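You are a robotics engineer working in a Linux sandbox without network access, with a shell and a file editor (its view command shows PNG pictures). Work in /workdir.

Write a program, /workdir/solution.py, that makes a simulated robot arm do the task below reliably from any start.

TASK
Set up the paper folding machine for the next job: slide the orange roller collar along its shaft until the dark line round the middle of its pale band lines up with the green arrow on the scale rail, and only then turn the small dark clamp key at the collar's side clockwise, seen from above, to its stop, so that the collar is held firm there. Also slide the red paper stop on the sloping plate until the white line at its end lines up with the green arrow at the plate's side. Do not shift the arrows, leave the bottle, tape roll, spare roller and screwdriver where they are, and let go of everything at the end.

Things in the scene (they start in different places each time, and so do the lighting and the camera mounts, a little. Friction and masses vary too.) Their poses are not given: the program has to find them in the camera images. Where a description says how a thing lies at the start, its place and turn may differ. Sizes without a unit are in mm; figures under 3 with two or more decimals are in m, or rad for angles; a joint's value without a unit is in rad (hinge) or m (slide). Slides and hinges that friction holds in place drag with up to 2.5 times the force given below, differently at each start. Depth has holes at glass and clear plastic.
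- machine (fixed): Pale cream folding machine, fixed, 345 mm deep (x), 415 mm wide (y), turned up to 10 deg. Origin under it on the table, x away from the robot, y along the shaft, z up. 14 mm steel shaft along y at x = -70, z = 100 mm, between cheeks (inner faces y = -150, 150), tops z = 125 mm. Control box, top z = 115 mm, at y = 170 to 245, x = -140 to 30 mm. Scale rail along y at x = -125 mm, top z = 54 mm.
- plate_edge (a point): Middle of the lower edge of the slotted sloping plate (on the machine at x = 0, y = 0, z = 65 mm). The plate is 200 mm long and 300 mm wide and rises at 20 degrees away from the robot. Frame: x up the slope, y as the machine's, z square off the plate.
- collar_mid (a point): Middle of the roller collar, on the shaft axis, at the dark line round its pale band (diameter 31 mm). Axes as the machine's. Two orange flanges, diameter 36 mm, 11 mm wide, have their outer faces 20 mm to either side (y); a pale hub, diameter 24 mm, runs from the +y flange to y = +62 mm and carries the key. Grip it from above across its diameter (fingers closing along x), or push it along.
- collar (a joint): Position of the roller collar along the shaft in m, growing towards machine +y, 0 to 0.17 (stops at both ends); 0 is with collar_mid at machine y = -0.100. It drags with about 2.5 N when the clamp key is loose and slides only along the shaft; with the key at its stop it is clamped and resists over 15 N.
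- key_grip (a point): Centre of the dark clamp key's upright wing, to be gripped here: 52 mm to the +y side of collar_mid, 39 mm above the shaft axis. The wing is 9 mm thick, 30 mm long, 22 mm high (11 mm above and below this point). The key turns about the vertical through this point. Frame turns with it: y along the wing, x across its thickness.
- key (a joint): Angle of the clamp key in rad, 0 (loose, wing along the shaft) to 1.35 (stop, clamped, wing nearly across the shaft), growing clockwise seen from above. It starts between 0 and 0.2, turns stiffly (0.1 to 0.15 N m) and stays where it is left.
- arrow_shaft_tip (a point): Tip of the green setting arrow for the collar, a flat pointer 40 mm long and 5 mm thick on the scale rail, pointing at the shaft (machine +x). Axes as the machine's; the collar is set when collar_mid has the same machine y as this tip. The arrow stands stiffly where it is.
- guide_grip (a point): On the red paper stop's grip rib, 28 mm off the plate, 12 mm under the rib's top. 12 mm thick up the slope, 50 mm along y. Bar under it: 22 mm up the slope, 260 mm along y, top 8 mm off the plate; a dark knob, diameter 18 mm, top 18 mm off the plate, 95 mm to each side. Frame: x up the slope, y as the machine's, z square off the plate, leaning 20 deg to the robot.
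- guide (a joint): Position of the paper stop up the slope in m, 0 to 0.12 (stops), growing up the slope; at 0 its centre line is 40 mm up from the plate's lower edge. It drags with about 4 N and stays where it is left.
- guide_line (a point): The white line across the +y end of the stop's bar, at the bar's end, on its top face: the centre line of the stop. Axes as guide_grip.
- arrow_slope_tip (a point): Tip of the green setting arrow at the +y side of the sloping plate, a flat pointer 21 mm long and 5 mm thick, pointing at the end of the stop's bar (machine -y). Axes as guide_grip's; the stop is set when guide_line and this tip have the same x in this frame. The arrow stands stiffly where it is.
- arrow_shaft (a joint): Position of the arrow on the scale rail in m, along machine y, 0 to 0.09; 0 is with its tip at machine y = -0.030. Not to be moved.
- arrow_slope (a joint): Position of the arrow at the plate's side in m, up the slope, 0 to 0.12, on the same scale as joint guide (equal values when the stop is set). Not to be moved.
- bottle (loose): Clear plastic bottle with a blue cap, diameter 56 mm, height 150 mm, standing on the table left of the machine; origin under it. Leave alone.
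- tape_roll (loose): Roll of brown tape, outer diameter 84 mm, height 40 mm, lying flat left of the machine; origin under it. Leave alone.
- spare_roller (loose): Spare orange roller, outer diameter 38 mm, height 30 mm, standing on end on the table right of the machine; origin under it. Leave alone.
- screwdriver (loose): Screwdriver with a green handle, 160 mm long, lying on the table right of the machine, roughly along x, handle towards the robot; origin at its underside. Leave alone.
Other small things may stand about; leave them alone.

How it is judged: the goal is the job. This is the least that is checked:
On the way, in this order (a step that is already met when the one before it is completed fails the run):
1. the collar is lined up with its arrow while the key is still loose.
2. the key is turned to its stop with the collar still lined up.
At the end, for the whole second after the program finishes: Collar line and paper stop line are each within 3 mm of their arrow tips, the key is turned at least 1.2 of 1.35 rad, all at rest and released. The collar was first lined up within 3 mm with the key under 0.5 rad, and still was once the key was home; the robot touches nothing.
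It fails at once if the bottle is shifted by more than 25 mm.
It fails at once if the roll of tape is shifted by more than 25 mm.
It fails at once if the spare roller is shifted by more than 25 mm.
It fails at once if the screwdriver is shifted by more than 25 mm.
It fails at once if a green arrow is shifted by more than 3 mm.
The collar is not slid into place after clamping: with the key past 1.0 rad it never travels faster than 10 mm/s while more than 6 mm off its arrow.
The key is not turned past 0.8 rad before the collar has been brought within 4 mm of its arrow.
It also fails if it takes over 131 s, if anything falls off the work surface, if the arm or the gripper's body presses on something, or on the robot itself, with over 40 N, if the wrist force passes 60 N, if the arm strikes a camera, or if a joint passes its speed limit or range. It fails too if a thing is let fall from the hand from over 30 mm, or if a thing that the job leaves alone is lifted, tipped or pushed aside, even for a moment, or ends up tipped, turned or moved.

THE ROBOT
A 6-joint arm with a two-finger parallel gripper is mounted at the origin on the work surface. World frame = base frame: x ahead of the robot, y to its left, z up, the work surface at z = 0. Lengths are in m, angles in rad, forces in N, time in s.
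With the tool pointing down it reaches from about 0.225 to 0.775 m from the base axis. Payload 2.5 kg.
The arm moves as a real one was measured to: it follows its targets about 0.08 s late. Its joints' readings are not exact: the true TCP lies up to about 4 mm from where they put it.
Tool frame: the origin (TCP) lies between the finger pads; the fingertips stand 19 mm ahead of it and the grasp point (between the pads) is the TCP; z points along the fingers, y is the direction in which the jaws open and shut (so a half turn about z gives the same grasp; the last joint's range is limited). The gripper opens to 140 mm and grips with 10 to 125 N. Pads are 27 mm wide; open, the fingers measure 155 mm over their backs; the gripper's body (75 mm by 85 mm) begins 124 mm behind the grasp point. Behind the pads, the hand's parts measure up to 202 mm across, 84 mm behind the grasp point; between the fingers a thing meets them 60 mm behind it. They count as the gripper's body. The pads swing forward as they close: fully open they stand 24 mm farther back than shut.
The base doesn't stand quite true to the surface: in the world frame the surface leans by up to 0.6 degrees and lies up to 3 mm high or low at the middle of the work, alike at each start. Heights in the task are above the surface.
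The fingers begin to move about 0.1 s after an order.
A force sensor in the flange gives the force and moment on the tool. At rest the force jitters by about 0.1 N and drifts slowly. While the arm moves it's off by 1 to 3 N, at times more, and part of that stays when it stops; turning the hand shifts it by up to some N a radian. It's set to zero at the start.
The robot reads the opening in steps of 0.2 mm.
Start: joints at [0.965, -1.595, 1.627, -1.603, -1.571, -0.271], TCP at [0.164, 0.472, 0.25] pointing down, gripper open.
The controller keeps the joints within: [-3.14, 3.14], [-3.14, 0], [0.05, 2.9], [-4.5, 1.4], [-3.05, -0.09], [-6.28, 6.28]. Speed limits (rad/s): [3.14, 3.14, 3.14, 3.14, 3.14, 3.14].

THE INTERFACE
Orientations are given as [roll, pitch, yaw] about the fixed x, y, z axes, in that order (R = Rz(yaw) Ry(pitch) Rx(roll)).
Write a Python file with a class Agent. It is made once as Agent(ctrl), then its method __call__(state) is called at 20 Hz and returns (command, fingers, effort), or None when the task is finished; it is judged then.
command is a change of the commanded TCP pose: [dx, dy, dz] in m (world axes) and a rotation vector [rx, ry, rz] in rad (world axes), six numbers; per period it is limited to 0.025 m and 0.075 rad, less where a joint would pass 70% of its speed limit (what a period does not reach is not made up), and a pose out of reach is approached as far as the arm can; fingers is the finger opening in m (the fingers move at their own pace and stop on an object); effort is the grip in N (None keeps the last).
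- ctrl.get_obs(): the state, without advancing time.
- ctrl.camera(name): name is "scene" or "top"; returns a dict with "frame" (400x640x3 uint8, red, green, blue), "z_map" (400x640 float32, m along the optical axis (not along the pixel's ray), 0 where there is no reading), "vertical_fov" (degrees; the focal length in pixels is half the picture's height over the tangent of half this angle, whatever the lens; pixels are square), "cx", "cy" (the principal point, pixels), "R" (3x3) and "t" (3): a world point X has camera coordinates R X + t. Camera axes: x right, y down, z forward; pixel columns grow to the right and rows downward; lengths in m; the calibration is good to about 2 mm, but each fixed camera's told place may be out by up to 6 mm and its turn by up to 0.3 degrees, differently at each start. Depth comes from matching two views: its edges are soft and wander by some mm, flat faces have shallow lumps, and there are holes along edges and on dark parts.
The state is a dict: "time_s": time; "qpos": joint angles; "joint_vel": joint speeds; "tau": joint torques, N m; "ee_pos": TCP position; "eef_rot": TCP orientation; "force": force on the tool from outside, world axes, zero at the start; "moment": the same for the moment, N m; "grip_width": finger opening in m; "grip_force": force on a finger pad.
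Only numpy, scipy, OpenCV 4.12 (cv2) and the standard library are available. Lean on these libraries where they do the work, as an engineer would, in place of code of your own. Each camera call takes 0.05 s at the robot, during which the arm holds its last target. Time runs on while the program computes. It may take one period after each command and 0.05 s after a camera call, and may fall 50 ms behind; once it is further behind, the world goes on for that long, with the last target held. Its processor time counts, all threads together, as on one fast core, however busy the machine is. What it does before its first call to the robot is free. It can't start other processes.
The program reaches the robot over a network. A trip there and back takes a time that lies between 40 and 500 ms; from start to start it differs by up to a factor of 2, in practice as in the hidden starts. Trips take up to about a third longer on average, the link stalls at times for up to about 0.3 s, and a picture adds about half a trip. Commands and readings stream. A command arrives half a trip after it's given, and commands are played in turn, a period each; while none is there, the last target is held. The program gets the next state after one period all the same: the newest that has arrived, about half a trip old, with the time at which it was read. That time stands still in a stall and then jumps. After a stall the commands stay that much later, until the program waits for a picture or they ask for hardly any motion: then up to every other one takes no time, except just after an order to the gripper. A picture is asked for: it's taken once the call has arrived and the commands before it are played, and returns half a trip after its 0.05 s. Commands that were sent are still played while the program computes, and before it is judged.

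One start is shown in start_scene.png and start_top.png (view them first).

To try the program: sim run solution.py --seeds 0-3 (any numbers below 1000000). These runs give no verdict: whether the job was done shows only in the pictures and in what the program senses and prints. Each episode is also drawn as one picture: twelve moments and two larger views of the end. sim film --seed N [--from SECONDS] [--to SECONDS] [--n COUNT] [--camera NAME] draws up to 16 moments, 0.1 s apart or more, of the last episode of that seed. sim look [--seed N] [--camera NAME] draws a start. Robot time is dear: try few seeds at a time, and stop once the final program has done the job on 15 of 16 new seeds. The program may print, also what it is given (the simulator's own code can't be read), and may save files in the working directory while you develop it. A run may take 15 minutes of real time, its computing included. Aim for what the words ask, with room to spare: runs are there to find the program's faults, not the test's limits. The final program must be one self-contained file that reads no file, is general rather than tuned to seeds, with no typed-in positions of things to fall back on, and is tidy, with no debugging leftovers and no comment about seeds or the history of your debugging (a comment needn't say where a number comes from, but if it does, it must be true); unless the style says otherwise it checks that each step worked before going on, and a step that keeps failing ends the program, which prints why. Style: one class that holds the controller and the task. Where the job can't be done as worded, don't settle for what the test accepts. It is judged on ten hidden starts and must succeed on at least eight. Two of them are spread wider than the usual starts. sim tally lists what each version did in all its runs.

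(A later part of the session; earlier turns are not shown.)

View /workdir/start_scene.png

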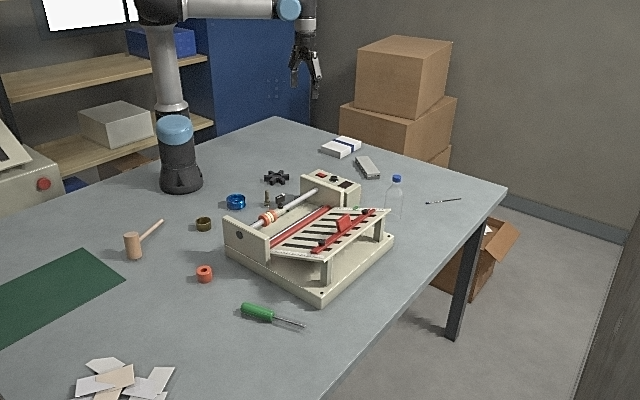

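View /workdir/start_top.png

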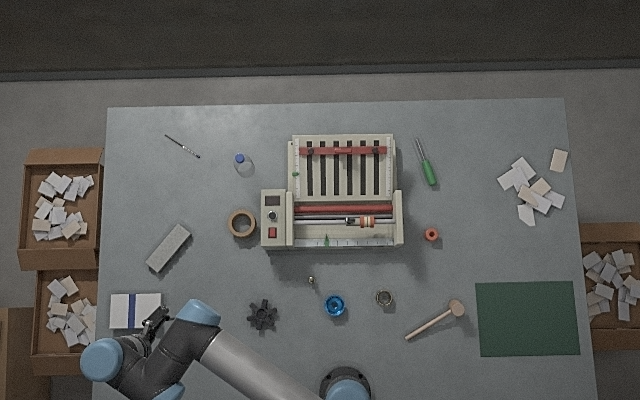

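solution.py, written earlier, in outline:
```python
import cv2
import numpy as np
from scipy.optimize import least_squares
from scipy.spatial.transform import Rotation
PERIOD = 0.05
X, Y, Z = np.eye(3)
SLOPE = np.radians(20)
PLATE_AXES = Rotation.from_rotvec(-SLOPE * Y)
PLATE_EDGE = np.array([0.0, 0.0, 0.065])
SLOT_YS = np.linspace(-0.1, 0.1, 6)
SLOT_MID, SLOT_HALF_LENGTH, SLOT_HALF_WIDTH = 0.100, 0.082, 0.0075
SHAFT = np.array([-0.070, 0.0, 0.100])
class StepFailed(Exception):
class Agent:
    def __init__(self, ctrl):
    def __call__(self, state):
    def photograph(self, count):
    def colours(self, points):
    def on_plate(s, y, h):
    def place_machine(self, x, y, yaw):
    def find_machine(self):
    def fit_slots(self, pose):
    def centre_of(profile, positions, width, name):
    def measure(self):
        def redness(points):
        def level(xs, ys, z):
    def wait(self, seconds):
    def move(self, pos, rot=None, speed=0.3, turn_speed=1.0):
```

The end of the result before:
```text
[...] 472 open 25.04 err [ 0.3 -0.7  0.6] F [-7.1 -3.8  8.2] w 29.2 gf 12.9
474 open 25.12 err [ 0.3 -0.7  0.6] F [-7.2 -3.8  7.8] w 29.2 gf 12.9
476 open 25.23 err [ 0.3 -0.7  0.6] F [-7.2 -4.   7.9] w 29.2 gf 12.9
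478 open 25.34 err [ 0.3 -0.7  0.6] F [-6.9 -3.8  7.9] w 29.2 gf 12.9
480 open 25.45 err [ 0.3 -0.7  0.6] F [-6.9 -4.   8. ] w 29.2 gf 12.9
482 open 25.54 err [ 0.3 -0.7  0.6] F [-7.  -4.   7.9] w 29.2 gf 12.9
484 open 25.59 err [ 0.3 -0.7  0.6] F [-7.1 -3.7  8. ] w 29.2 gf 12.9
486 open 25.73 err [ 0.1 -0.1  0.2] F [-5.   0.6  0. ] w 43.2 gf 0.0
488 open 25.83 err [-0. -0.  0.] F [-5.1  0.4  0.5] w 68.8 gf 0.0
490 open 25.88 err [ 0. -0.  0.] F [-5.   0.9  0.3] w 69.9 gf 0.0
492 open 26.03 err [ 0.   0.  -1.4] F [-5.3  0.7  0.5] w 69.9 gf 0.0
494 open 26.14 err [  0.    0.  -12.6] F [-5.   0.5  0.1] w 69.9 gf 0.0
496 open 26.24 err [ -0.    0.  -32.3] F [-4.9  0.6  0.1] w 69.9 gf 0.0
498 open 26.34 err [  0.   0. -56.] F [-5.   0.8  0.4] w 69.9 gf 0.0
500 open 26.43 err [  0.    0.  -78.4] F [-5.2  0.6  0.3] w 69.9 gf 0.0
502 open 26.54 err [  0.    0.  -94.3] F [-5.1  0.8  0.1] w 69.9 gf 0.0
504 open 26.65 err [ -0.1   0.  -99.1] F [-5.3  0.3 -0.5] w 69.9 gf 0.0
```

```bash
cd /workdir; cat > v3.py <<'E'
import sys;sys.path.insert(0,'/workdir')
import solution as S, pickle,glob,numpy as np,cv2
class C:
    def __init__(s,d): s.d=d;s.i=0
    def get_obs(s): return s.d['st']
    def camera(s,n): s.i+=1; return s.d[n][s.i%4]
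rows=[]
for f in sorted(glob.glob('data/g*')):
    a=S.Agent(C(pickle.load(open(f,'rb'))));a.photograph(4);a.find_machine();m=a.measure()
    r=[]
    for P in([-.115,m[1],.057],a.on_plate(m[3],.142,.004),[-.07,m[0],.11]):
        p=a.cam['R']@(a.axes.apply(P)+a.origin)+a.cam['t'];u,v=np.round(p[:2]/p[2]*a.focal+[a.cam['cx'],a.cam['cy']]).astype(int)
        c=a.image[v-10:v+10,u-10:u+10]
        g=np.clip(abs(c[...,1]-c[...,0])*4,0,255)[...,None].repeat(3,2)
        y=(c@[.299,.587,.114])[...,None].repeat(3,2)
        r+=[c[...,::-1],g,y]
    rows.append(cv2.resize(np.hstack(r).astype(np.uint8),None,fx=10,fy=10,interpolation=0))
cv2.imwrite('a.png',np.vstack(rows))
E
python3 v3.py
```

View /workdir/a.png

View /workdir/pics/film_5_1.png

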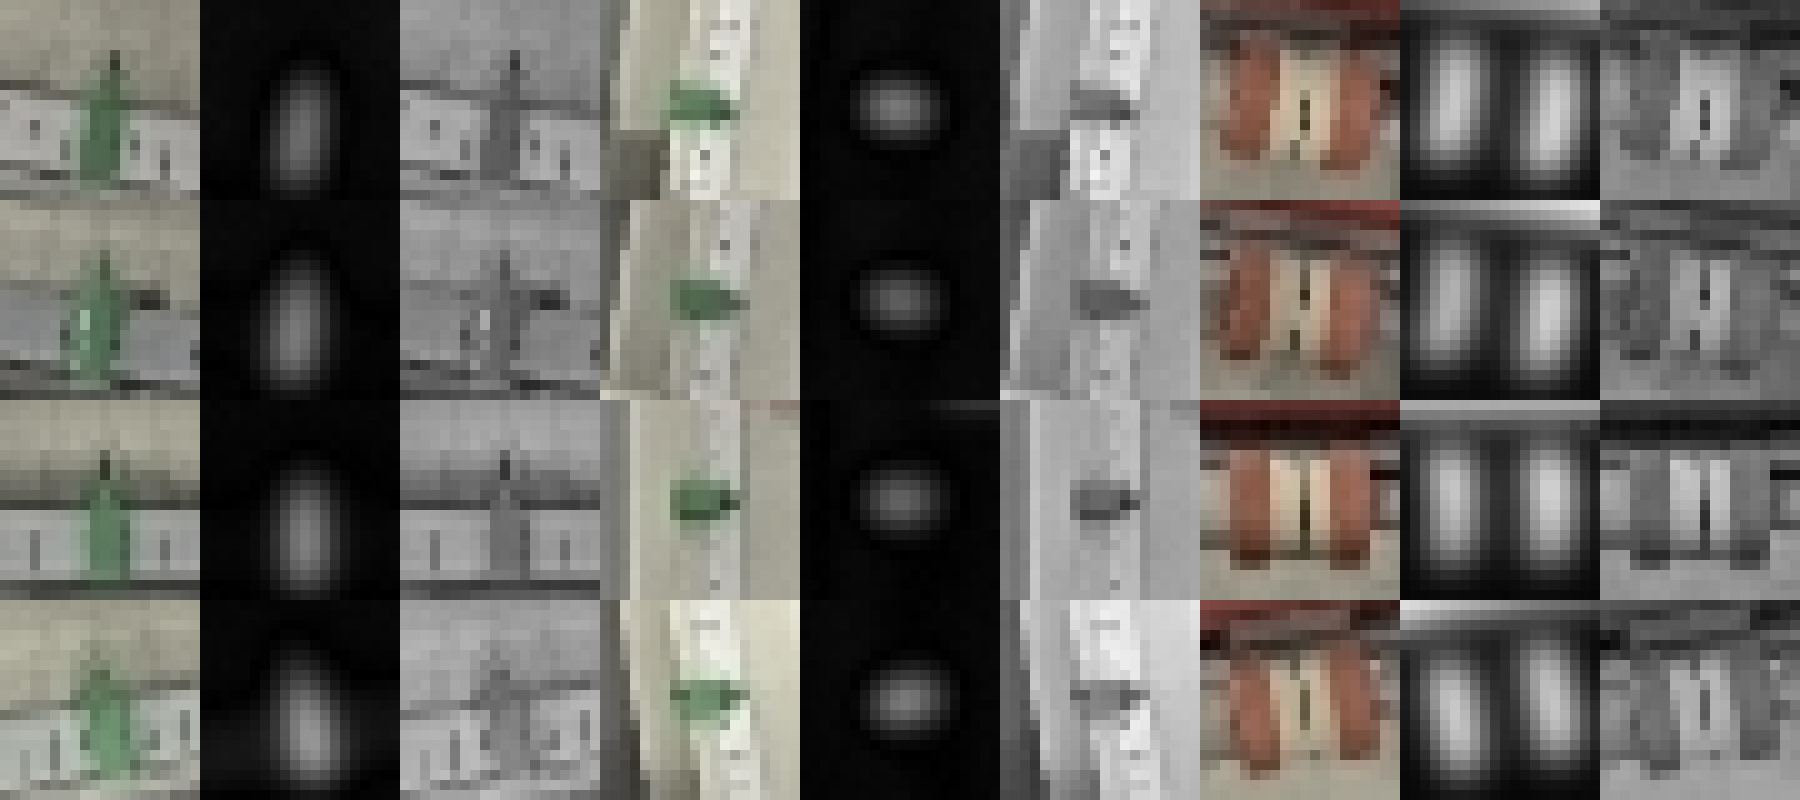

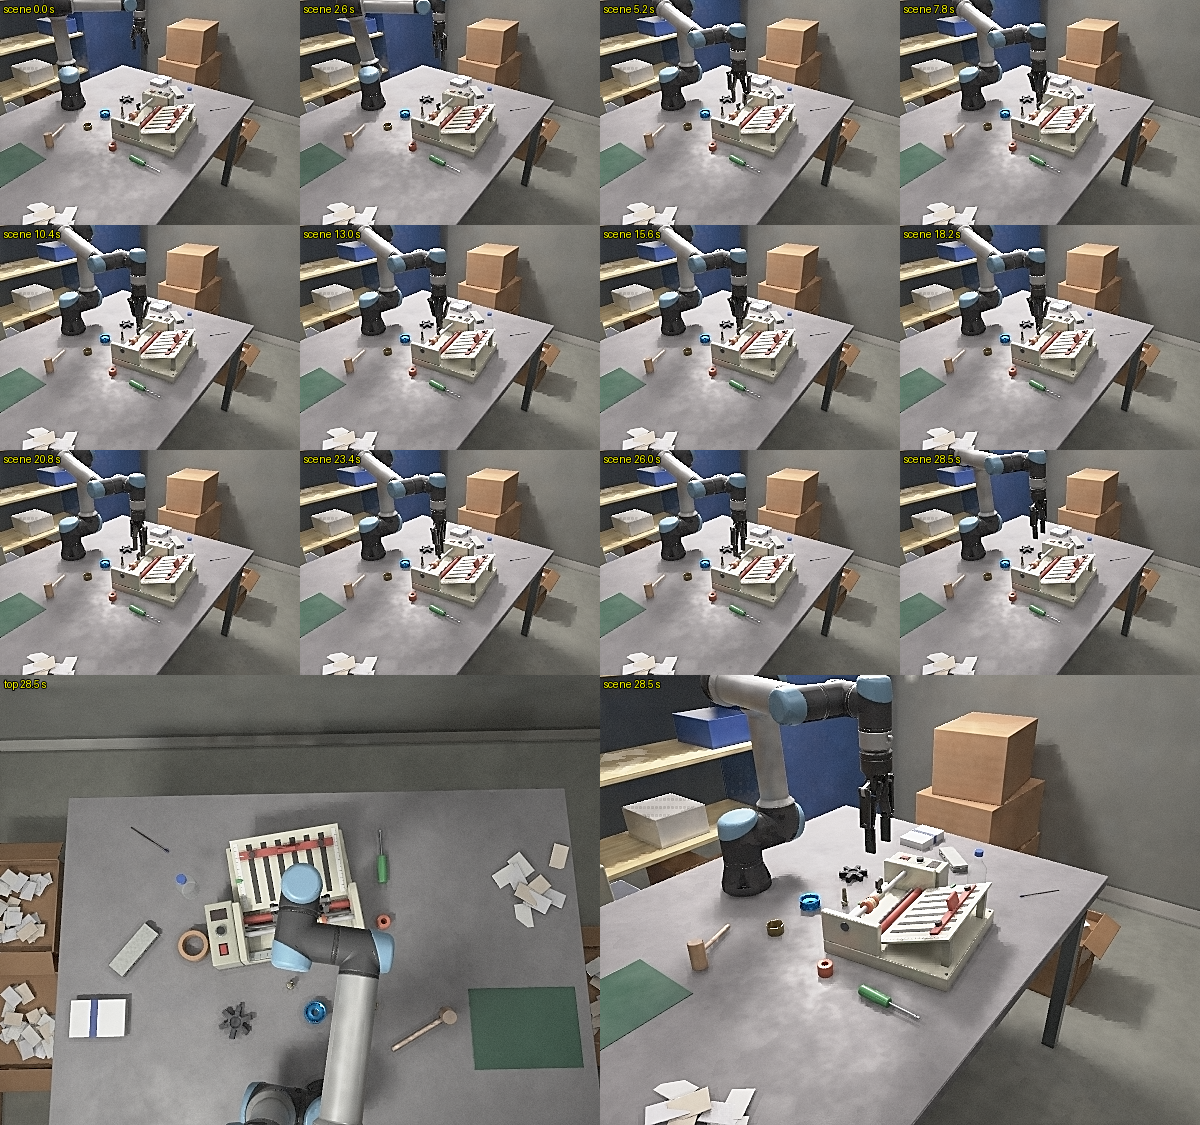

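```bash
cd /workdir; cat > syn.py <<'E'
import numpy as np,cv2
rng=np.random.default_rng(0)
def trial(L,taper,w,ranges,yawmax,px=3.0):
    a=np.radians(rng.uniform(-yawmax,yawmax));o=rng.uniform(0,1,2)+20
    v,u=np.mgrid[:40,:40];X=(v-o[0])*px;Y=(u-o[1])*px
    x=X*np.cos(a)+Y*np.sin(a);y=-X*np.sin(a)+Y*np.cos(a)
    m=((x>-L)&(x<0)&(abs(y)<w/2*np.clip(-x/taper,0,1))).astype(np.float32)
    m=cv2.GaussianBlur(m,(0,0),1.2);out=[]
    for lo,hi in ranges:
        xs,ys=np.meshgrid(np.arange(lo,hi+.1,1),np.arange(-14,14.1,.5),indexing='ij')
        p=cv2.remap(m,((xs*np.sin(a)+ys*np.cos(a))/px+o[1]).astype('f'),((xs*np.cos(a)-ys*np.sin(a))/px+o[0]).astype('f'),1)
        out.append((p*ys).sum()/p.sum())
    return out
for L,t,w,R in((40,18,12,[(-38,-12),(-40,0),(-24,0),(-20,0),(-16,0),(-13,0)]),(40,18,13,[(-38,-12),(-40,0),(-24,0),(-20,0),(-16,0),(-13,0)]),(21,10,12,[(-21,-3),(-14,2),(-11,2),(-8,2)])):
  for ym in(2,10):
    e=np.array([trial(L,t,w,R,ym) for _ in range(1500)])
    print(L,w,ym,R,e.std(0).round(2),abs(e).max(0).round(2))
E
python3 syn.py
cat > v4.py <<'E'
exec(open('v3.py').read().split('rows=[]')[0])
np.set_printoptions(precision=0,suppress=True,linewidth=220)
for f in sorted(glob.glob('data/g*')):
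    a=S.Agent(C(pickle.load(open(f,'rb'))));a.photograph(4);a.find_machine();m=a.measure()
    xs=np.arange(-.141,-.088,.003);ys=m[1]+np.arange(-.02,.02,.001)
    c=a.colours(np.stack(np.broadcast_arrays(xs[:,None],ys,.0575),-1));g=c[...,1]-c[...,0];g-=np.median(g[:,np.r_[:6,-6:0]],axis=1)[:,None]
    print(xs*1000);print(g.sum(1));print(np.round((g*(ys-m[1]))[:,8:-7].sum(1)/g[:,8:-7].sum(1)*1e3,1).tolist())
    xs=np.arange(.16,.124,-.003);ys=m[3]+np.arange(-.02,.02,.001)
    c=a.colours(a.on_plate(ys,xs[:,None],.004));g=c[...,1]-c[...,0];g-=np.median(g[:,np.r_[:6,-6:0]],axis=1)[:,None]
    print(xs*1000);print(g.sum(1));print(np.round((g*(ys-m[3]))[:,8:-7].sum(1)/g[:,8:-7].sum(1)*1e3,1).tolist());print()
E
python3 v4.py
```

```text
40 12 2 [(-38, -12), (-40, 0), (-24, 0), (-20, 0), (-16, 0), (-13, 0)] [0.6  0.53 0.35 0.24 0.17 0.16] [1.16 1.06 0.8  0.63 0.47 0.46]
40 12 10 [(-38, -12), (-40, 0), (-24, 0), (-20, 0), (-16, 0), (-13, 0)] [0.36 0.31 0.3  0.23 0.17 0.17] [1.2  1.09 0.81 0.66 0.5  0.55]
40 13 2 [(-38, -12), (-40, 0), (-24, 0), (-20, 0), (-16, 0), (-13, 0)] [0.34 0.29 0.23 0.19 0.16 0.16] [0.86 0.77 0.62 0.54 0.44 0.42]
40 13 10 [(-38, -12), (-40, 0), (-24, 0), (-20, 0), (-16, 0), (-13, 0)] [0.21 0.19 0.21 0.2  0.17 0.17] [0.81 0.71 0.57 0.49 0.48 0.48]
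21 12 2 [(-21, -3), (-14, 2), (-11, 2), (-8, 2)] [0.56 0.41 0.33 0.25] [1.13 0.96 0.85 0.74]
21 12 10 [(-21, -3), (-14, 2), (-11, 2), (-8, 2)] [0.45 0.36 0.31 0.26] [1.09 0.88 0.78 0.78]
[-141. -138. -135. -132. -129. -126. -123. -120. -117. -114. -111. -108. -105. -102.  -99.  -96.  -93.  -90.]
[ 90. 172. 267. 344. 402. 421. 427. 415. 388. 346. 288. 221. 150.  95.  51.  30.  23.  16.]
[0.2, 0.2, 0.1, 0.1, 0.1, 0.0, 0.0, -0.0, -0.0, -0.1, -0.1, -0.1, -0.1, -0.1, 0.0, 0.3, 0.3, 1.5]
[160. 157. 154. 151. 148. 145. 142. 139. 136. 133. 130. 127. 124.]
[ 35.  87. 179. 285. 396. 448. 445. 393. 311. 206. 117.  55.  17.]
[-1.1, -0.4, -0.1, -0.1, -0.0, -0.0, 0.0, 0.1, -0.0, -0.1, -0.2, -0.3, 0.0]

[-141. -138. -135. -132. -129. -126. -123. -120. -117. -114. -111. -108. -105. -102.  -99.  -96.  -93.  -90.]
[153. 239. 329. 394. 420. 430. 425. 417. 391. 348. 291. 230. 170. 110.  64.  37.  12.   4.]
[-0.1, -0.1, -0.0, -0.0, -0.0, -0.0, -0.0, -0.1, 0.0, 0.1, 0.1, 0.1, 0.1, 0.2, 0.2, -0.3, 0.7, -2.3]
[160. 157. 154. 151. 148. 145. 142. 139. 136. 133. 130. 127. 124.]
[ 42.  99. 184. 279. 350. 378. 356. 305. 223. 140.  71.  29.  12.]
[-0.8, -0.0, 0.1, 0.0, -0.0, 0.0, -0.0, -0.1, -0.0, -0.1, 0.0, -0.2, -1.6]

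[-141. -138. -135. -132. -129. -126. -123. -120. -117. -114. -111. -108. -105. -102.  -99.  -96.  -93.  -90.]
[143. 235. 320. 388. 426. 443. 435. 424. 401. 350. 283. 215. 145.  83.  43.  19.   5.   2.]
[0.0, 0.1, 0.1, 0.1, 0.1, 0.0, 0.1, -0.0, -0.0, -0.1, -0.1, -0.1, -0.3, -0.4, -0.4, -1.2, -6.1, -2.7]
[160. 157. 154. 151. 148. 145. 142. 139. 136. 133. 130. 127. 124.]
[ 46.  98. 181. 266. 350. 380. 368. 319. 237. 155.  76.  32.  14.]
[0.1, -0.1, -0.1, -0.1, -0.1, -0.0, -0.1, 0.0, 0.1, 0.2, 0.0, 0.6, -0.2]

[-141. -138. -135. -132. -129. -126. -123. -120. -117. -114. -111. -108. -105. -102.  -99.  -96.  -93.  -90.]
[144. 241. 346. 429. 472. 482. 476. 450. 417. 382. 331. 270. 204. 145.  99.  60.  39.  20.]
[0.2, 0.0, 0.0, -0.0, 0.0, 0.1, 0.0, 0.0, 0.0, 0.0, -0.0, -0.1, -0.1, -0.1, -0.1, -0.0, -0.1, -0.7]
[160. 157. 154. 151. 148. 145. 142. 139. 136. 133. 130. 127. 124.]
[ 36.  87. 180. 296. 386. 446. 459. 404. 316. 215. 119.  55.  19.]
[-0.9, -0.5, -0.4, -0.4, -0.2, -0.0, 0.1, 0.2, 0.2, 0.2, 0.3, 0.6, 0.3]
```

```bash
cd /workdir; cp solution.py base0.py; cat > solution.py <<'E'
"""Set up the paper folding machine: line up the collar and the paper stop, then clamp the collar.

The top camera gives the machine's pose and how far each part is from its arrow. Camera and arm
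may disagree by a centimetre, so the hand finds the parts by light pinches, and every slide is
checked in a new picture. Lengths are in m, angles in rad, forces in N.
"""
import cv2
import numpy as np
from scipy.optimize import least_squares
from scipy.spatial.transform import Rotation

PERIOD = 0.05
X, Y, Z = np.eye(3)

# The machine, in its own frame. On the plate, s runs up the slope and h square off it.
SLOPE = np.radians(20)
PLATE_AXES = Rotation.from_rotvec(-SLOPE * Y)
PLATE_EDGE = np.array([0.0, 0.0, 0.065])
SLOT_YS = np.linspace(-0.1, 0.1, 6)
SLOT_MID, SLOT_HALF_LENGTH, SLOT_HALF_WIDTH = 0.100, 0.082, 0.0075
SHAFT = np.array([-0.070, 0.0, 0.100])
COLLAR_DIAMETER, FLANGE_WIDTH, FLANGE_Y = 0.036, 0.011, 0.0145
KEY_Y, KEY_LENGTH, KEY_THICKNESS, KEY_TRAVEL = 0.052, 0.030, 0.009, 1.35
BAR_WIDTH, RIB_THICKNESS, ARROW_WIDTH = 0.022, 0.012, 0.012

# Where the TCP goes, in the machine's frame.
TRAVEL_Z = 0.215                 # fingertips clear of the key and the rib
COLLAR_GRIP_Z = 0.102
KEY_GRIP_Z = 0.152               # fingertips on the wing, above its stem
RIB_GRIP_Y, RIB_GRIP_H = -0.006, 0.036   # hand clear of the key, fingertips clear of the bar
JAWS_ALONG_Y = Rotation.from_euler("xyz", [np.pi, 0, 0])
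JAWS_ALONG_X = Rotation.from_euler("xyz", [np.pi, 0, np.pi / 2])

LIGHT_GRIP, FIRM_GRIP, KEY_GRIP = 10.0, 25.0, 45.0
FINGER_STIFFNESS = 12e3          # N/m, sideways at the pads
FORCE_LIMIT = 42.0
KEY_STOP_MOMENT = 0.5            # N m; the key's own drag stays below this
AIM, ACCEPT = 0.0007, 0.002      # a part is corrected beyond AIM and must end within ACCEPT
TRIES = 3
LAST_RETRY_TIME = 95.0


class StepFailed(Exception):
    """A step could not be done; the message says why."""


class Agent:
    """The task is a generator, job(), that yields one pose change per control period."""

    def __init__(self, ctrl):
        self.ctrl = ctrl
        self.state = ctrl.get_obs()
        self.pos = np.array(self.state["ee_pos"])                       # commanded TCP pose
        self.rot = Rotation.from_euler("xyz", self.state["eef_rot"])
        self.lookout = self.pos.copy()                                  # out of the camera's way
        self.opening, self.effort = self.state["grip_width"], LIGHT_GRIP
        self.free_force, self.free_moment = np.zeros(3), np.zeros(3)    # readings with nothing held
        self.cam = self.focal = self.image = None
        self.table = self.axes = self.origin = None     # table plane and machine, as the camera has them
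        self.base = None                                # machine origin, as the arm has it
        self.felt, self.arrow = {}, {}                  # parts along their slides by touch; arrows by sight
        self.offsets = {"collar": [], "stop": []}       # seen minus felt place, one for each picture
        self.script = self.job()

    def __call__(self, state):
        self.state = state
        command = next(self.script, None)
        return None if command is None else (command, self.opening, self.effort)

    # ---------------------------------------------------------------- task

    def job(self):
        try:
            self.survey()
            yield from self.slide_collar(self.error("collar"))
            yield from self.feel_collar_by_key()
            yield from self.slide_stop(self.error("stop"))
            while True:
                yield from self.line_up()
                yield from self.clamp()
                yield from self.look()
                if self.worst_error() < ACCEPT:
                    break
                self.check_time("the setting does not hold when the key is turned")
                yield from self.unclamp()
            print(f"Done: collar {1e3 * self.error('collar'):+.1f} mm and stop "
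                  f"{1e3 * self.error('stop'):+.1f} mm from their arrows, key at its stop.")
        except StepFailed as failure:
            print(f"Stopped: {failure}.")
            if self.base is not None:
                yield from self.back_off()

    def check_time(self, problem):
        if self.state["time_s"] > LAST_RETRY_TIME:
            raise StepFailed(f"{problem}, and there is no time for another try")

    def line_up(self):
        """Look and correct until both parts are at their arrows."""
        yield from self.look()
        for attempt in range(TRIES):
            tolerance = AIM * (1 + attempt / 2)
            if self.worst_error() < tolerance:
                return
            if attempt and self.worst_error() < ACCEPT and self.state["time_s"] > 70:
                return
            self.check_time("the parts are not yet at their arrows")
            if abs(self.error("collar")) >= tolerance:
                yield from self.slide_collar(self.error("collar"))
            if abs(self.error("stop")) >= tolerance:
                yield from self.slide_stop(self.error("stop"))
            yield from self.look()
        if self.worst_error() >= ACCEPT:
            raise StepFailed(f"a part stays {1e3 * self.worst_error():.1f} mm off its arrow")

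    def error(self, part):
        """How far the part still has to slide."""
        return self.arrow[part] - self.felt[part] - np.mean(self.offsets[part] or [0.0])

    def worst_error(self):
        return max(abs(self.error(part)) for part in self.felt)

    def slide_collar(self, distance):
        point = np.array([SHAFT[0], self.felt["collar"], COLLAR_GRIP_Z])
        yield from self.grip("collar", point, JAWS_ALONG_X, COLLAR_DIAMETER, clearance=0.022)
        self.base = self.base + self.axes.apply(X * (self.held_point()[0] - SHAFT[0]))
        start = self.held_point()[1]
        end = yield from self.drag(Y, start + distance)
        self.felt["collar"] += end - start
        yield from self.release(COLLAR_DIAMETER + 0.024)

    def feel_collar_by_key(self):
        """Pinch the key's wing end to end: that tells the arm where to put the axis of its turn."""
        point = np.array([SHAFT[0], self.felt["collar"] + KEY_Y, KEY_GRIP_Z])
        yield from self.grip("key", point, JAWS_ALONG_Y, KEY_LENGTH, clearance=0.021)
        self.felt["collar"] = self.held_point()[1] - KEY_Y
        yield from self.release(KEY_LENGTH + 0.020)

    def slide_stop(self, distance):
        up_slope = PLATE_AXES.apply(X)
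        start = self.felt["stop"]
        point = self.on_plate(start, RIB_GRIP_Y, RIB_GRIP_H)
        yield from self.grip("paper stop", point, PLATE_AXES * JAWS_ALONG_X, RIB_THICKNESS, clearance=0.012)
        edge = PLATE_EDGE @ up_slope
        self.felt["stop"] = (yield from self.drag(up_slope, edge + start + distance)) - edge
        yield from self.release(RIB_THICKNESS + 0.016)

    def clamp(self):
        """Turn the key clockwise until its stop is felt."""
        yield from self.grip_key(0.1)
        for overturn in (0.06, 0.12, 0.18):
            yield from self.turn_key(KEY_TRAVEL + overturn)
            moment = (self.state["moment"] - self.free_moment)[2]
            if moment > KEY_STOP_MOMENT:
                break
        else:
            raise StepFailed("the key's stop was not felt")
        yield from self.turn_key(KEY_TRAVEL)
        if abs(self.state["grip_width"] - KEY_THICKNESS) > 0.002:
            raise StepFailed("the key jams short of its stop")
        yield from self.release(KEY_THICKNESS + 0.020)

    def unclamp(self):
        yield from self.grip_key(KEY_TRAVEL)
        yield from self.turn_key(0.05)
        yield from self.release(KEY_THICKNESS + 0.020)
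        yield from self.feel_collar_by_key()

    def grip_key(self, angle):
        point = np.array([SHAFT[0], self.felt["collar"] + KEY_Y, KEY_GRIP_Z])
        yield from self.grip("key", point, self.key_jaws(angle), KEY_THICKNESS, clearance=0.012)
        self.effort = KEY_GRIP
        yield from self.wait(0.3)

    def turn_key(self, angle):
        yield from self.move(self.pos, self.axes * self.key_jaws(angle), turn_speed=0.7)
        yield from self.settle()

    @staticmethod
    def key_jaws(angle):
        return Rotation.from_rotvec(-angle * Z) * JAWS_ALONG_X

    # ---------------------------------------------------------------- handling

    def grip(self, name, point, jaws, thickness, clearance):
        """Come down on a part, pinch it lightly and centre the hand on it."""
        along_fingers = jaws.apply(Z)
        above = point + along_fingers * (TRAVEL_Z - point[2]) / along_fingers[2]
        self.opening, self.effort = thickness + 2 * clearance, LIGHT_GRIP
        yield from self.move(self.to_world(above), self.axes * jaws)
        yield from self.move(self.to_world(point), speed=0.12)
        yield from self.settle()
        self.free_force, self.free_moment = yield from self.read_wrench()
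        while self.opening > thickness - 0.004:
            self.opening -= 0.003
            yield np.zeros(6)
        self.opening = 0.0
        yield from self.wait(0.2)
        across = self.rot.apply(Y)
        for _ in range(TRIES + 1):
            yield from self.settle()
            gap = self.state["grip_width"] - thickness
            if gap < -0.004:
                raise StepFailed(f"the fingers closed without finding the {name}")
            push = (self.state["force"] - self.free_force) @ across
            off_centre = (self.state["ee_pos"] - self.pos) @ across + push / FINGER_STIFFNESS
            if abs(push) > LIGHT_GRIP:      # only one finger is on the part
                off_centre += np.sign(push) * max(gap, 0.0) / 2
            yield from self.move(self.pos + off_centre * across, speed=0.03)
            if abs(off_centre) < 0.0012 and gap < 0.005:
                return (yield from self.settle())
        raise StepFailed(f"the hand cannot be centred on the {name}")

    def held_point(self):
        """Where the pads hold, in the machine's frame, allowing for the bending of the fingers."""
        across = self.rot.apply(Y)
        bend = (self.state["force"] - self.free_force) @ across / FINGER_STIFFNESS
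        return self.axes.inv().apply(self.state["ee_pos"] + bend * across - self.base)

    def drag(self, direction, goal):
        """Slide the held part to a coordinate along a machine direction; return where it got to."""
        self.effort = FIRM_GRIP
        yield from self.wait(0.2)
        along = self.axes.apply(direction)
        for _ in range(TRIES):
            rest = goal - self.held_point() @ direction
            if abs(rest) < 0.0003:
                break
            yield from self.move(self.pos + rest * along, speed=0.06)
            yield from self.settle()
        reached = self.held_point() @ direction
        strain = (self.pos - self.to_world(self.held_point())) @ along
        yield from self.move(self.pos - strain * along)     # so that the hand does not spring on when it opens
        return reached

    def release(self, opening):
        self.opening = opening
        yield from self.wait(0.2)
        for _ in range(TRIES):
            yield from self.settle()
            if self.state["grip_width"] > opening - 0.004:
                return (yield from self.rise())
        raise StepFailed("the fingers do not open")

    def rise(self, guarded=True):
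        """Draw the hand back along its fingers to the travel height."""
        along_fingers = self.rot.apply(Z)
        height = self.axes.inv().apply(self.pos - self.base)[2]
        goal = self.pos + along_fingers * max(TRAVEL_Z - height, 0.0) / along_fingers[2]
        yield from self.move(goal, speed=0.2, guarded=guarded)

    def back_off(self):
        self.opening = min(self.state["grip_width"] + 0.02, 0.14)
        yield from self.wait(0.6)
        yield from self.rise(guarded=False)
        yield from self.settle()

    # ---------------------------------------------------------------- motion

    def to_world(self, point):
        return self.base + self.axes.apply(point)

    def move(self, pos, rot=None, speed=0.45, turn_speed=1.2, guarded=True):
        """A straight move with a smooth start and end."""
        shift = pos - self.pos
        turn = np.zeros(3) if rot is None else (rot * self.rot.inv()).as_rotvec()
        distance, angle = np.linalg.norm(shift), np.linalg.norm(turn)
        seconds = max(np.pi / 2 * max(distance / speed, angle / turn_speed), np.sqrt(4 * distance), 0.1)
        progress = (1 - np.cos(np.linspace(0, np.pi, int(np.ceil(seconds / PERIOD)) + 1))) / 2
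        for share in np.diff(progress):
            if guarded and np.linalg.norm(self.state["force"]) > FORCE_LIMIT:
                raise StepFailed("the hand met too much resistance")
            self.pos = self.pos + share * shift
            self.rot = Rotation.from_rotvec(share * turn) * self.rot
            yield np.r_[share * shift, share * turn]

    def wait(self, seconds):
        for _ in range(round(seconds / PERIOD)):
            yield np.zeros(6)

    def settle(self):
        """Wait for a state read after the last move. A camera call returns only once all commands are played."""
        yield from self.wait(0.25)
        self.ctrl.camera("top")
        yield np.zeros(6)

    def read_wrench(self):
        readings = []
        for _ in range(3):
            readings.append([self.state["force"], self.state["moment"]])
            yield np.zeros(6)
        return np.mean(readings, axis=0)

    # ---------------------------------------------------------------- vision

    def survey(self):
        """Find the machine, its parts and the arrows."""
        for attempt in range(TRIES):
            try:
                self.photograph(3)
                self.fit_slots(self.match_heights())
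                self.felt = self.see_parts()
                self.arrow = self.see_arrows()
                break
            except StepFailed:
                if attempt == TRIES - 1:
                    raise
        # The table is nearer to z = 0 than the camera can tell.
        self.base = self.origin * [1, 1, 0]

    def look(self):
        """Move out of the picture and compare the parts' seen places with their felt ones."""
        yield from self.move(self.lookout)
        for attempt in range(TRIES):
            try:
                self.photograph(2)
                seen = self.see_parts()
                break
            except StepFailed:
                if attempt == TRIES - 1:
                    raise
        yield np.zeros(6)
        for part, place in seen.items():
            # Averaging evens out the pixel grid; a jump means that the part has slipped.
            offset = place - self.felt[part]
            self.offsets[part] = [old for old in self.offsets[part] if abs(old - offset) < 0.0018] + [offset]

    def photograph(self, count):
        shots = [self.ctrl.camera("top") for _ in range(count)]
        self.cam = shots[0]
        self.image = np.mean([shot["frame"] for shot in shots], axis=0).astype(np.float32)
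        self.focal = len(self.image) / 2 / np.tan(np.radians(self.cam["vertical_fov"]) / 2)

    def colours(self, points):
        """The picture's colours at a grid of machine points."""
        cam = self.cam
        p = (points @ self.axes.as_matrix().T + self.origin) @ cam["R"].T + cam["t"]
        uv = (p[..., :2] / p[..., 2:] * self.focal + [cam["cx"], cam["cy"]]).astype(np.float32)
        return cv2.remap(self.image, uv[..., 0], uv[..., 1], cv2.INTER_LINEAR)

    @staticmethod
    def grid(x, y, z):
        return np.stack(np.broadcast_arrays(x, y, z), axis=-1)

    def on_plate(self, s, y, h):
        return self.grid(s, y, h) @ PLATE_AXES.as_matrix().T + PLATE_EDGE

    def place_machine(self, x, y, yaw):
        lean = Rotation.from_rotvec([self.table[1], -self.table[0], 0])
        self.axes = lean * Rotation.from_rotvec(yaw * Z)
        self.origin = np.array([x, y, self.table @ [x, y, 1]])

    def match_heights(self):
        """Fit the table plane, then match the machine's relief to the depth map for a rough (x, y, yaw)."""
        cam = self.cam
        v, u = np.nonzero(cam["z_map"])
        rays = np.c_[(u - cam["cx"]) / self.focal, (v - cam["cy"]) / self.focal, np.ones(len(u))]
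        cloud = (rays * cam["z_map"][v, u, None] - cam["t"]) @ cam["R"]
        cell, corner, shape = 0.005, np.array([0.1, -0.65]), (190, 260)
        ij = np.floor((cloud[:, :2] - corner) / cell).astype(int)
        inside = np.all((ij >= 0) & (ij < shape), axis=1)
        cloud, ij = cloud[inside], ij[inside]
        xy1 = np.c_[cloud[:, :2], np.ones(len(cloud))]
        self.table = np.zeros(3)
        for band in (0.03, 0.018, 0.015):
            flat = abs(cloud[:, 2] - xy1 @ self.table) < band
            self.table = np.linalg.lstsq(xy1[flat], cloud[flat, 2], rcond=None)[0]
        heights = np.zeros(shape, np.float32)
        np.maximum.at(heights, tuple(ij.T), np.clip(cloud[:, 2] - xy1 @ self.table, 0, 0.14))

        half = np.array([50, 60])
        gx, gy = np.mgrid[-half[0]:half[0] + 1, -half[1]:half[1] + 1] * cell
        matches = []
        for yaw in np.radians(np.arange(-26, 27, 2)):
            x, y = gx * np.cos(yaw) + gy * np.sin(yaw), gy * np.cos(yaw) - gx * np.sin(yaw)
            box = (x > -0.14) & (x < 0.03) & (y > 0.17) & (y < 0.245)
            cheeks = (x > -0.14) & (x < 0.03) & (abs(abs(y) - 0.16) < 0.01)
            plate = (x > 0) & (x < 0.188) & (abs(y) < 0.15)
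            bed = (x > -0.145) & (x < 0.2) & (abs(y) < 0.17)
            relief = np.select([box, cheeks, plate, bed], [0.115, 0.125, PLATE_EDGE[2] + x * np.tan(SLOPE), 0.045])
            scores = cv2.matchTemplate(heights, relief.astype(np.float32), cv2.TM_CCOEFF_NORMED)
            _, score, _, (j, i) = cv2.minMaxLoc(scores)
            matches.append((score, *(corner + (half + [i, j] + 0.5) * cell), yaw))
        score, *pose = max(matches)
        if score < 0.6:
            raise StepFailed("the machine is not in the depth map")
        return np.array(pose)

    def fit_slots(self, pose):
        """Refine the machine's (x, y, yaw) on the edges of the plate's dark slots."""
        edges = []
        for y in SLOT_YS:
            for side in (-1, 1):
                edges += [(SLOT_MID + d, y + side * SLOT_HALF_WIDTH, 0, side) for d in np.linspace(-0.075, 0.075, 51)]
                edges += [(SLOT_MID + side * SLOT_HALF_LENGTH, y + d, side, 0) for d in (-0.003, 0, 0.003)]
        points, normals = np.hsplit(np.array(edges), 2)
        for reach in (0.010, 0.006, 0.005, 0.005):
            self.place_machine(*pose)
            t = np.linspace(-reach, reach, 31)
            rgb = self.colours(self.on_plate(*(points.T[..., None] + normals.T[..., None] * t), 0))
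            grey, red = rgb.mean(axis=2), rgb[..., 0] - rgb[..., 1]
            good = (np.ptp(grey, axis=1) > 25) & (red.max(axis=1) < np.median(red) + 15)
            if good.sum() < 200:
                raise StepFailed("the plate's slots are not in the picture")
            rise = np.clip(np.diff(grey[good]), 0, None) ** 2 + 1e-6
            misses = rise @ (t[1:] + t[:-1]) / 2 / rise.sum(axis=1)
            (s, y), (ns, ny) = points[good].T, normals[good].T
            jacobian = np.c_[ns / np.cos(SLOPE), ny, ny * s * np.cos(SLOPE) - ns * y / np.cos(SLOPE)]
            dx, dy, dyaw = least_squares(lambda q: 1e3 * (jacobian @ q - misses), np.zeros(3), loss="soft_l1").x
            pose = pose + [*self.axes.apply([dx, dy, 0])[:2], dyaw]
        self.place_machine(*pose)

    def see_parts(self):
        ys = np.arange(-0.14, 0.12, 0.00025)
        red = self.redness(self.grid(SHAFT[0] + np.linspace(-0.012, 0.008, 21)[:, None], ys, SHAFT[2] + 0.013))
        rough = self.find_bump(red, ys, 2 * FLANGE_Y + FLANGE_WIDTH, "collar")
        flanges = [self.centre_bump(red, ys, FLANGE_WIDTH, rough + side * FLANGE_Y) for side in (-1, 1)]
        if abs(flanges[1] - flanges[0] - 2 * FLANGE_Y) > 0.005:
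            raise StepFailed("cannot make out the collar's flanges")
        ss = np.arange(0.015, 0.19, 0.00025)
        bare_bar = np.r_[34:47, 72:82, 112:127] / 1e3       # between the slots, clear of the rib and knobs
        red = self.redness(self.on_plate(ss, np.r_[bare_bar, -bare_bar][:, None], 0.005))
        return {"collar": np.mean(flanges), "stop": self.find_bump(red, ss, BAR_WIDTH, "paper stop")}

    def see_arrows(self):
        """Each arrow is measured on its taper, whose slanting edges even out the pixel grid."""
        ys = np.arange(-0.07, 0.10, 0.00025)
        on_rail = -self.redness(self.grid(np.linspace(-0.120, -0.102, 19)[:, None], ys, 0.057))
        ss = np.arange(0.02, 0.18, 0.00025)
        on_plate = -self.redness(self.on_plate(ss, np.linspace(0.134, 0.144, 11)[:, None], 0.004))
        return {"collar": self.find_bump(on_rail, ys, ARROW_WIDTH, "collar's arrow"),
                "stop": self.find_bump(on_plate, ss, ARROW_WIDTH, "paper stop's arrow")}

    def redness(self, points):
        """Profile of red minus green along a strip, above the strip's background."""
        rgb = self.colours(points)
        profile = (rgb[..., 0] - rgb[..., 1]).mean(axis=0)
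        return profile - np.median(profile)

    def find_bump(self, profile, places, width, name):
        """Middle of the profile's strongest bump of about this width."""
        size = round(width / (places[1] - places[0]))
        smooth = np.convolve(profile, np.ones(size) / size, "same")
        if smooth.max() < 5:
            raise StepFailed(f"cannot see the {name}")
        return self.centre_bump(profile, places, width, places[smooth.argmax()])

    @staticmethod
    def centre_bump(profile, places, width, centre):
        for _ in range(4):
            near = profile * np.clip((width / 2 + 0.006 - abs(places - centre)) / 0.002, 0, 1)
            weights = np.clip(near - 0.35 * near.max(), 0, None) + 1e-9
            centre = weights @ places / weights.sum()
        return centre
E
cat > dev.py <<'E'
import sys,os;sys.path.insert(0,'/workdir')
from solution import *
import solution, pickle
np.set_printoptions(precision=2,suppress=True,linewidth=200)
class Agent(solution.Agent):
    def __init__(s,c):
        s.log=[];s.tag='';s.pics=[];super().__init__(c)
    def __call__(s,st):
        s.log.append((s.tag,dict(st),s.pos.copy(),s.opening,s.rot))
        r=super().__call__(st)
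        if r is None:
            sc=[s.ctrl.camera('scene') for _ in range(2)]
            n='/workdir/data/r%d.pkl'%os.getpid();print(n)
            pickle.dump(dict(log=s.log,axes=s.axes,origin=s.origin,table=s.table,pics=s.pics,scene=sc,arrow=s.arrow),open(n,'wb'))
        return r
    def P(s,*a): print('%.1f'%s.state['time_s'],*a)
    def photograph(s,n):
        super().photograph(n);s.pics.append((s.cam,s.image,dict(s.felt)))
    def survey(s):
        super().survey();s.P('origin',s.origin*1e3,np.degrees(s.axes.as_rotvec()),{k:round(v*1e3,1) for k,v in s.felt.items()},{k:round(v*1e3,1) for k,v in s.arrow.items()})
    def look(s):
        yield from super().look()
        m=s.see_parts()
        s.P('LOOK',{k:(np.array(v)*1e3,'err %.2f raw %.2f'%(s.error(k)*1e3,(s.arrow[k]-m[k])*1e3)) for k,v in s.offsets.items()})
    def grip(s,name,point,*a,**k):
        s.tag='grip '+name;i=len(s.log)
        yield from super().grip(name,point,*a,**k)
        s.P('grip',name,(s.held_point()-point)*1e3,'F',s.axes.inv().apply(s.state['force']-s.free_force),'w %.1f'%(s.state['grip_width']*1e3),'peak %.0f'%max(np.linalg.norm(l[1]['force']) for l in s.log[i:]))
    def drag(s,d,goal):
        s.tag='drag';i=len(s.log)
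        r=yield from super().drag(d,goal)
        s.P('  drag miss %.2f'%((goal-r)*1e3),'F',s.axes.inv().apply(s.state['force']-s.free_force),'peak %.0f'%max(np.linalg.norm(l[1]['force']) for l in s.log[i:]));s.tag='rel'
        return r
    def turn_key(s,a):
        s.tag='key'
        yield from super().turn_key(a)
        s.P('  turn %.2f'%a,'M',s.state['moment']-s.free_moment,'F',s.axes.inv().apply(s.state['force']-s.free_force),'w %.1f'%(s.state['grip_width']*1e3))
E
sim run dev.py --seeds 0-1
```

```text
seed 0: ran (72.93 s)
  peaks (forces smoothed over 0.04 s; joint_speed as a share of its limit): {'wrist_N': 24.98, 'joint_speed': 0.52}
  printed:
    0.0 origin [ 526.21 -127.01    4.63] [ 0.26  0.09 -9.58] {'collar': np.float64(-92.8), 'stop': np.float64(141.9)} {'collar': np.float64(-9.6), 'stop': np.float64(74.4)}
    10.4 grip collar [-4.93 -0.04  0.27] F [-1.57  0.17  5.76] w 35.2 peak 26
    14.7   drag miss 0.01 F [-2.72 -4.62  5.55] peak 19
    23.5 grip key [ 0.12 -0.91  0.32] F [-1.12 -0.2   5.15] w 29.7 peak 14
    32.0 grip paper stop [-0.27 -0.08 -0.08] F [ 2.79 -0.48 -0.87] w 11.5 peak 11
    35.9   drag miss -0.01 F [ 8.53 -2.06 -5.29] peak 9
    41.4 LOOK {'collar': (array([4.75]), 'err -3.83 raw -3.83'), 'stop': (array([0.43]), 'err -0.44 raw -0.44')}
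    49.1 grip collar [ 0.05 -0.    0.09] F [-0.41 -0.33  1.64] w 35.2 peak 4
    51.4   drag miss -0.01 F [-2.13  3.52  5.65] peak 9
    56.8 LOOK {'collar': (array([4.75, 5.04]), 'err -0.16 raw -0.31'), 'stop': (array([0.43, 0.47]), 'err -0.46 raw -0.48')}
    63.4 grip key [-0.01 -0.    0.04] F [-0.04  0.08  0.54] w 8.3 peak 4
    67.4   turn 1.41 M [0.1  0.55 1.16] F [ 6.76 -4.84  6.08] w 6.0
    68.4   turn 1.35 M [ 0.31  0.84 -0.03] F [ 4.62 -4.03  6.4 ] w 6.0
    Stopped: the key jams short of its stop.
    /workdir/data/r3212.pkl
seed 1: ran (81.38 s)
  peaks (forces smoothed over 0.04 s; joint_speed as a share of its limit): {'wrist_N': 11.59, 'joint_speed': 0.48}
  printed:
    0.0 origin [546.69  82.78  -1.15] [0.53 0.22 8.77] {'collar': np.float64(-64.4), 'stop': np.float64(153.5)} {'collar': np.float64(2.8), 'stop': np.float64(88.0)}
    10.6 grip collar [ 0.51 -0.01  0.16] F [-3.33  0.62  5.3 ] w 35.2 peak 8
    15.1   drag miss -0.00 F [ 0.38 -6.2  -1.72] peak 10
    26.3 grip key [ 0.38 -1.22  0.6 ] F [-0.73  1.05  8.33] w 29.7 peak 12
    35.7 grip paper stop [ 0.08 -0.01  0.09] F [-1.47  0.14  1.28] w 11.5 peak 7
    40.1   drag miss 0.02 F [ 8.31 -1.41 -5.47] peak 10
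    46.1 LOOK {'collar': (array([13.37]), 'err -12.15 raw -12.15'), 'stop': (array([-0.18]), 'err 0.20 raw 0.20')}
    54.1 grip collar [ 0.27 -0.01  0.11] F [-1.98  0.21  2.96] w 35.2 peak 5
    57.1   drag miss -0.01 F [-3.74  6.03  7.57] peak 13
    63.0 LOOK {'collar': (array([13.37, 13.63]), 'err -0.14 raw -0.27'), 'stop': (array([-0.18, -0.03]), 'err 0.12 raw 0.05')}
    70.0 grip key [ 0.13 -0.01  0.05] F [-0.53 -0.14  1.08] w 8.3 peak 7
    74.5   turn 1.41 M [0.07 0.84 1.16] F [-9.08 -1.22  5.45] w 6.0
    75.8   turn 1.35 M [ 0.09  1.08 -0.03] F [-9.66 -0.63  5.95] w 6.0
    Stopped: the key jams short of its stop.
    /workdir/data/r3211.pkl
seed 0 drawn, picture: /workdir/pics/film_7_0.png
seed 1 drawn, picture: /workdir/pics/film_7_1.png
2 run
```

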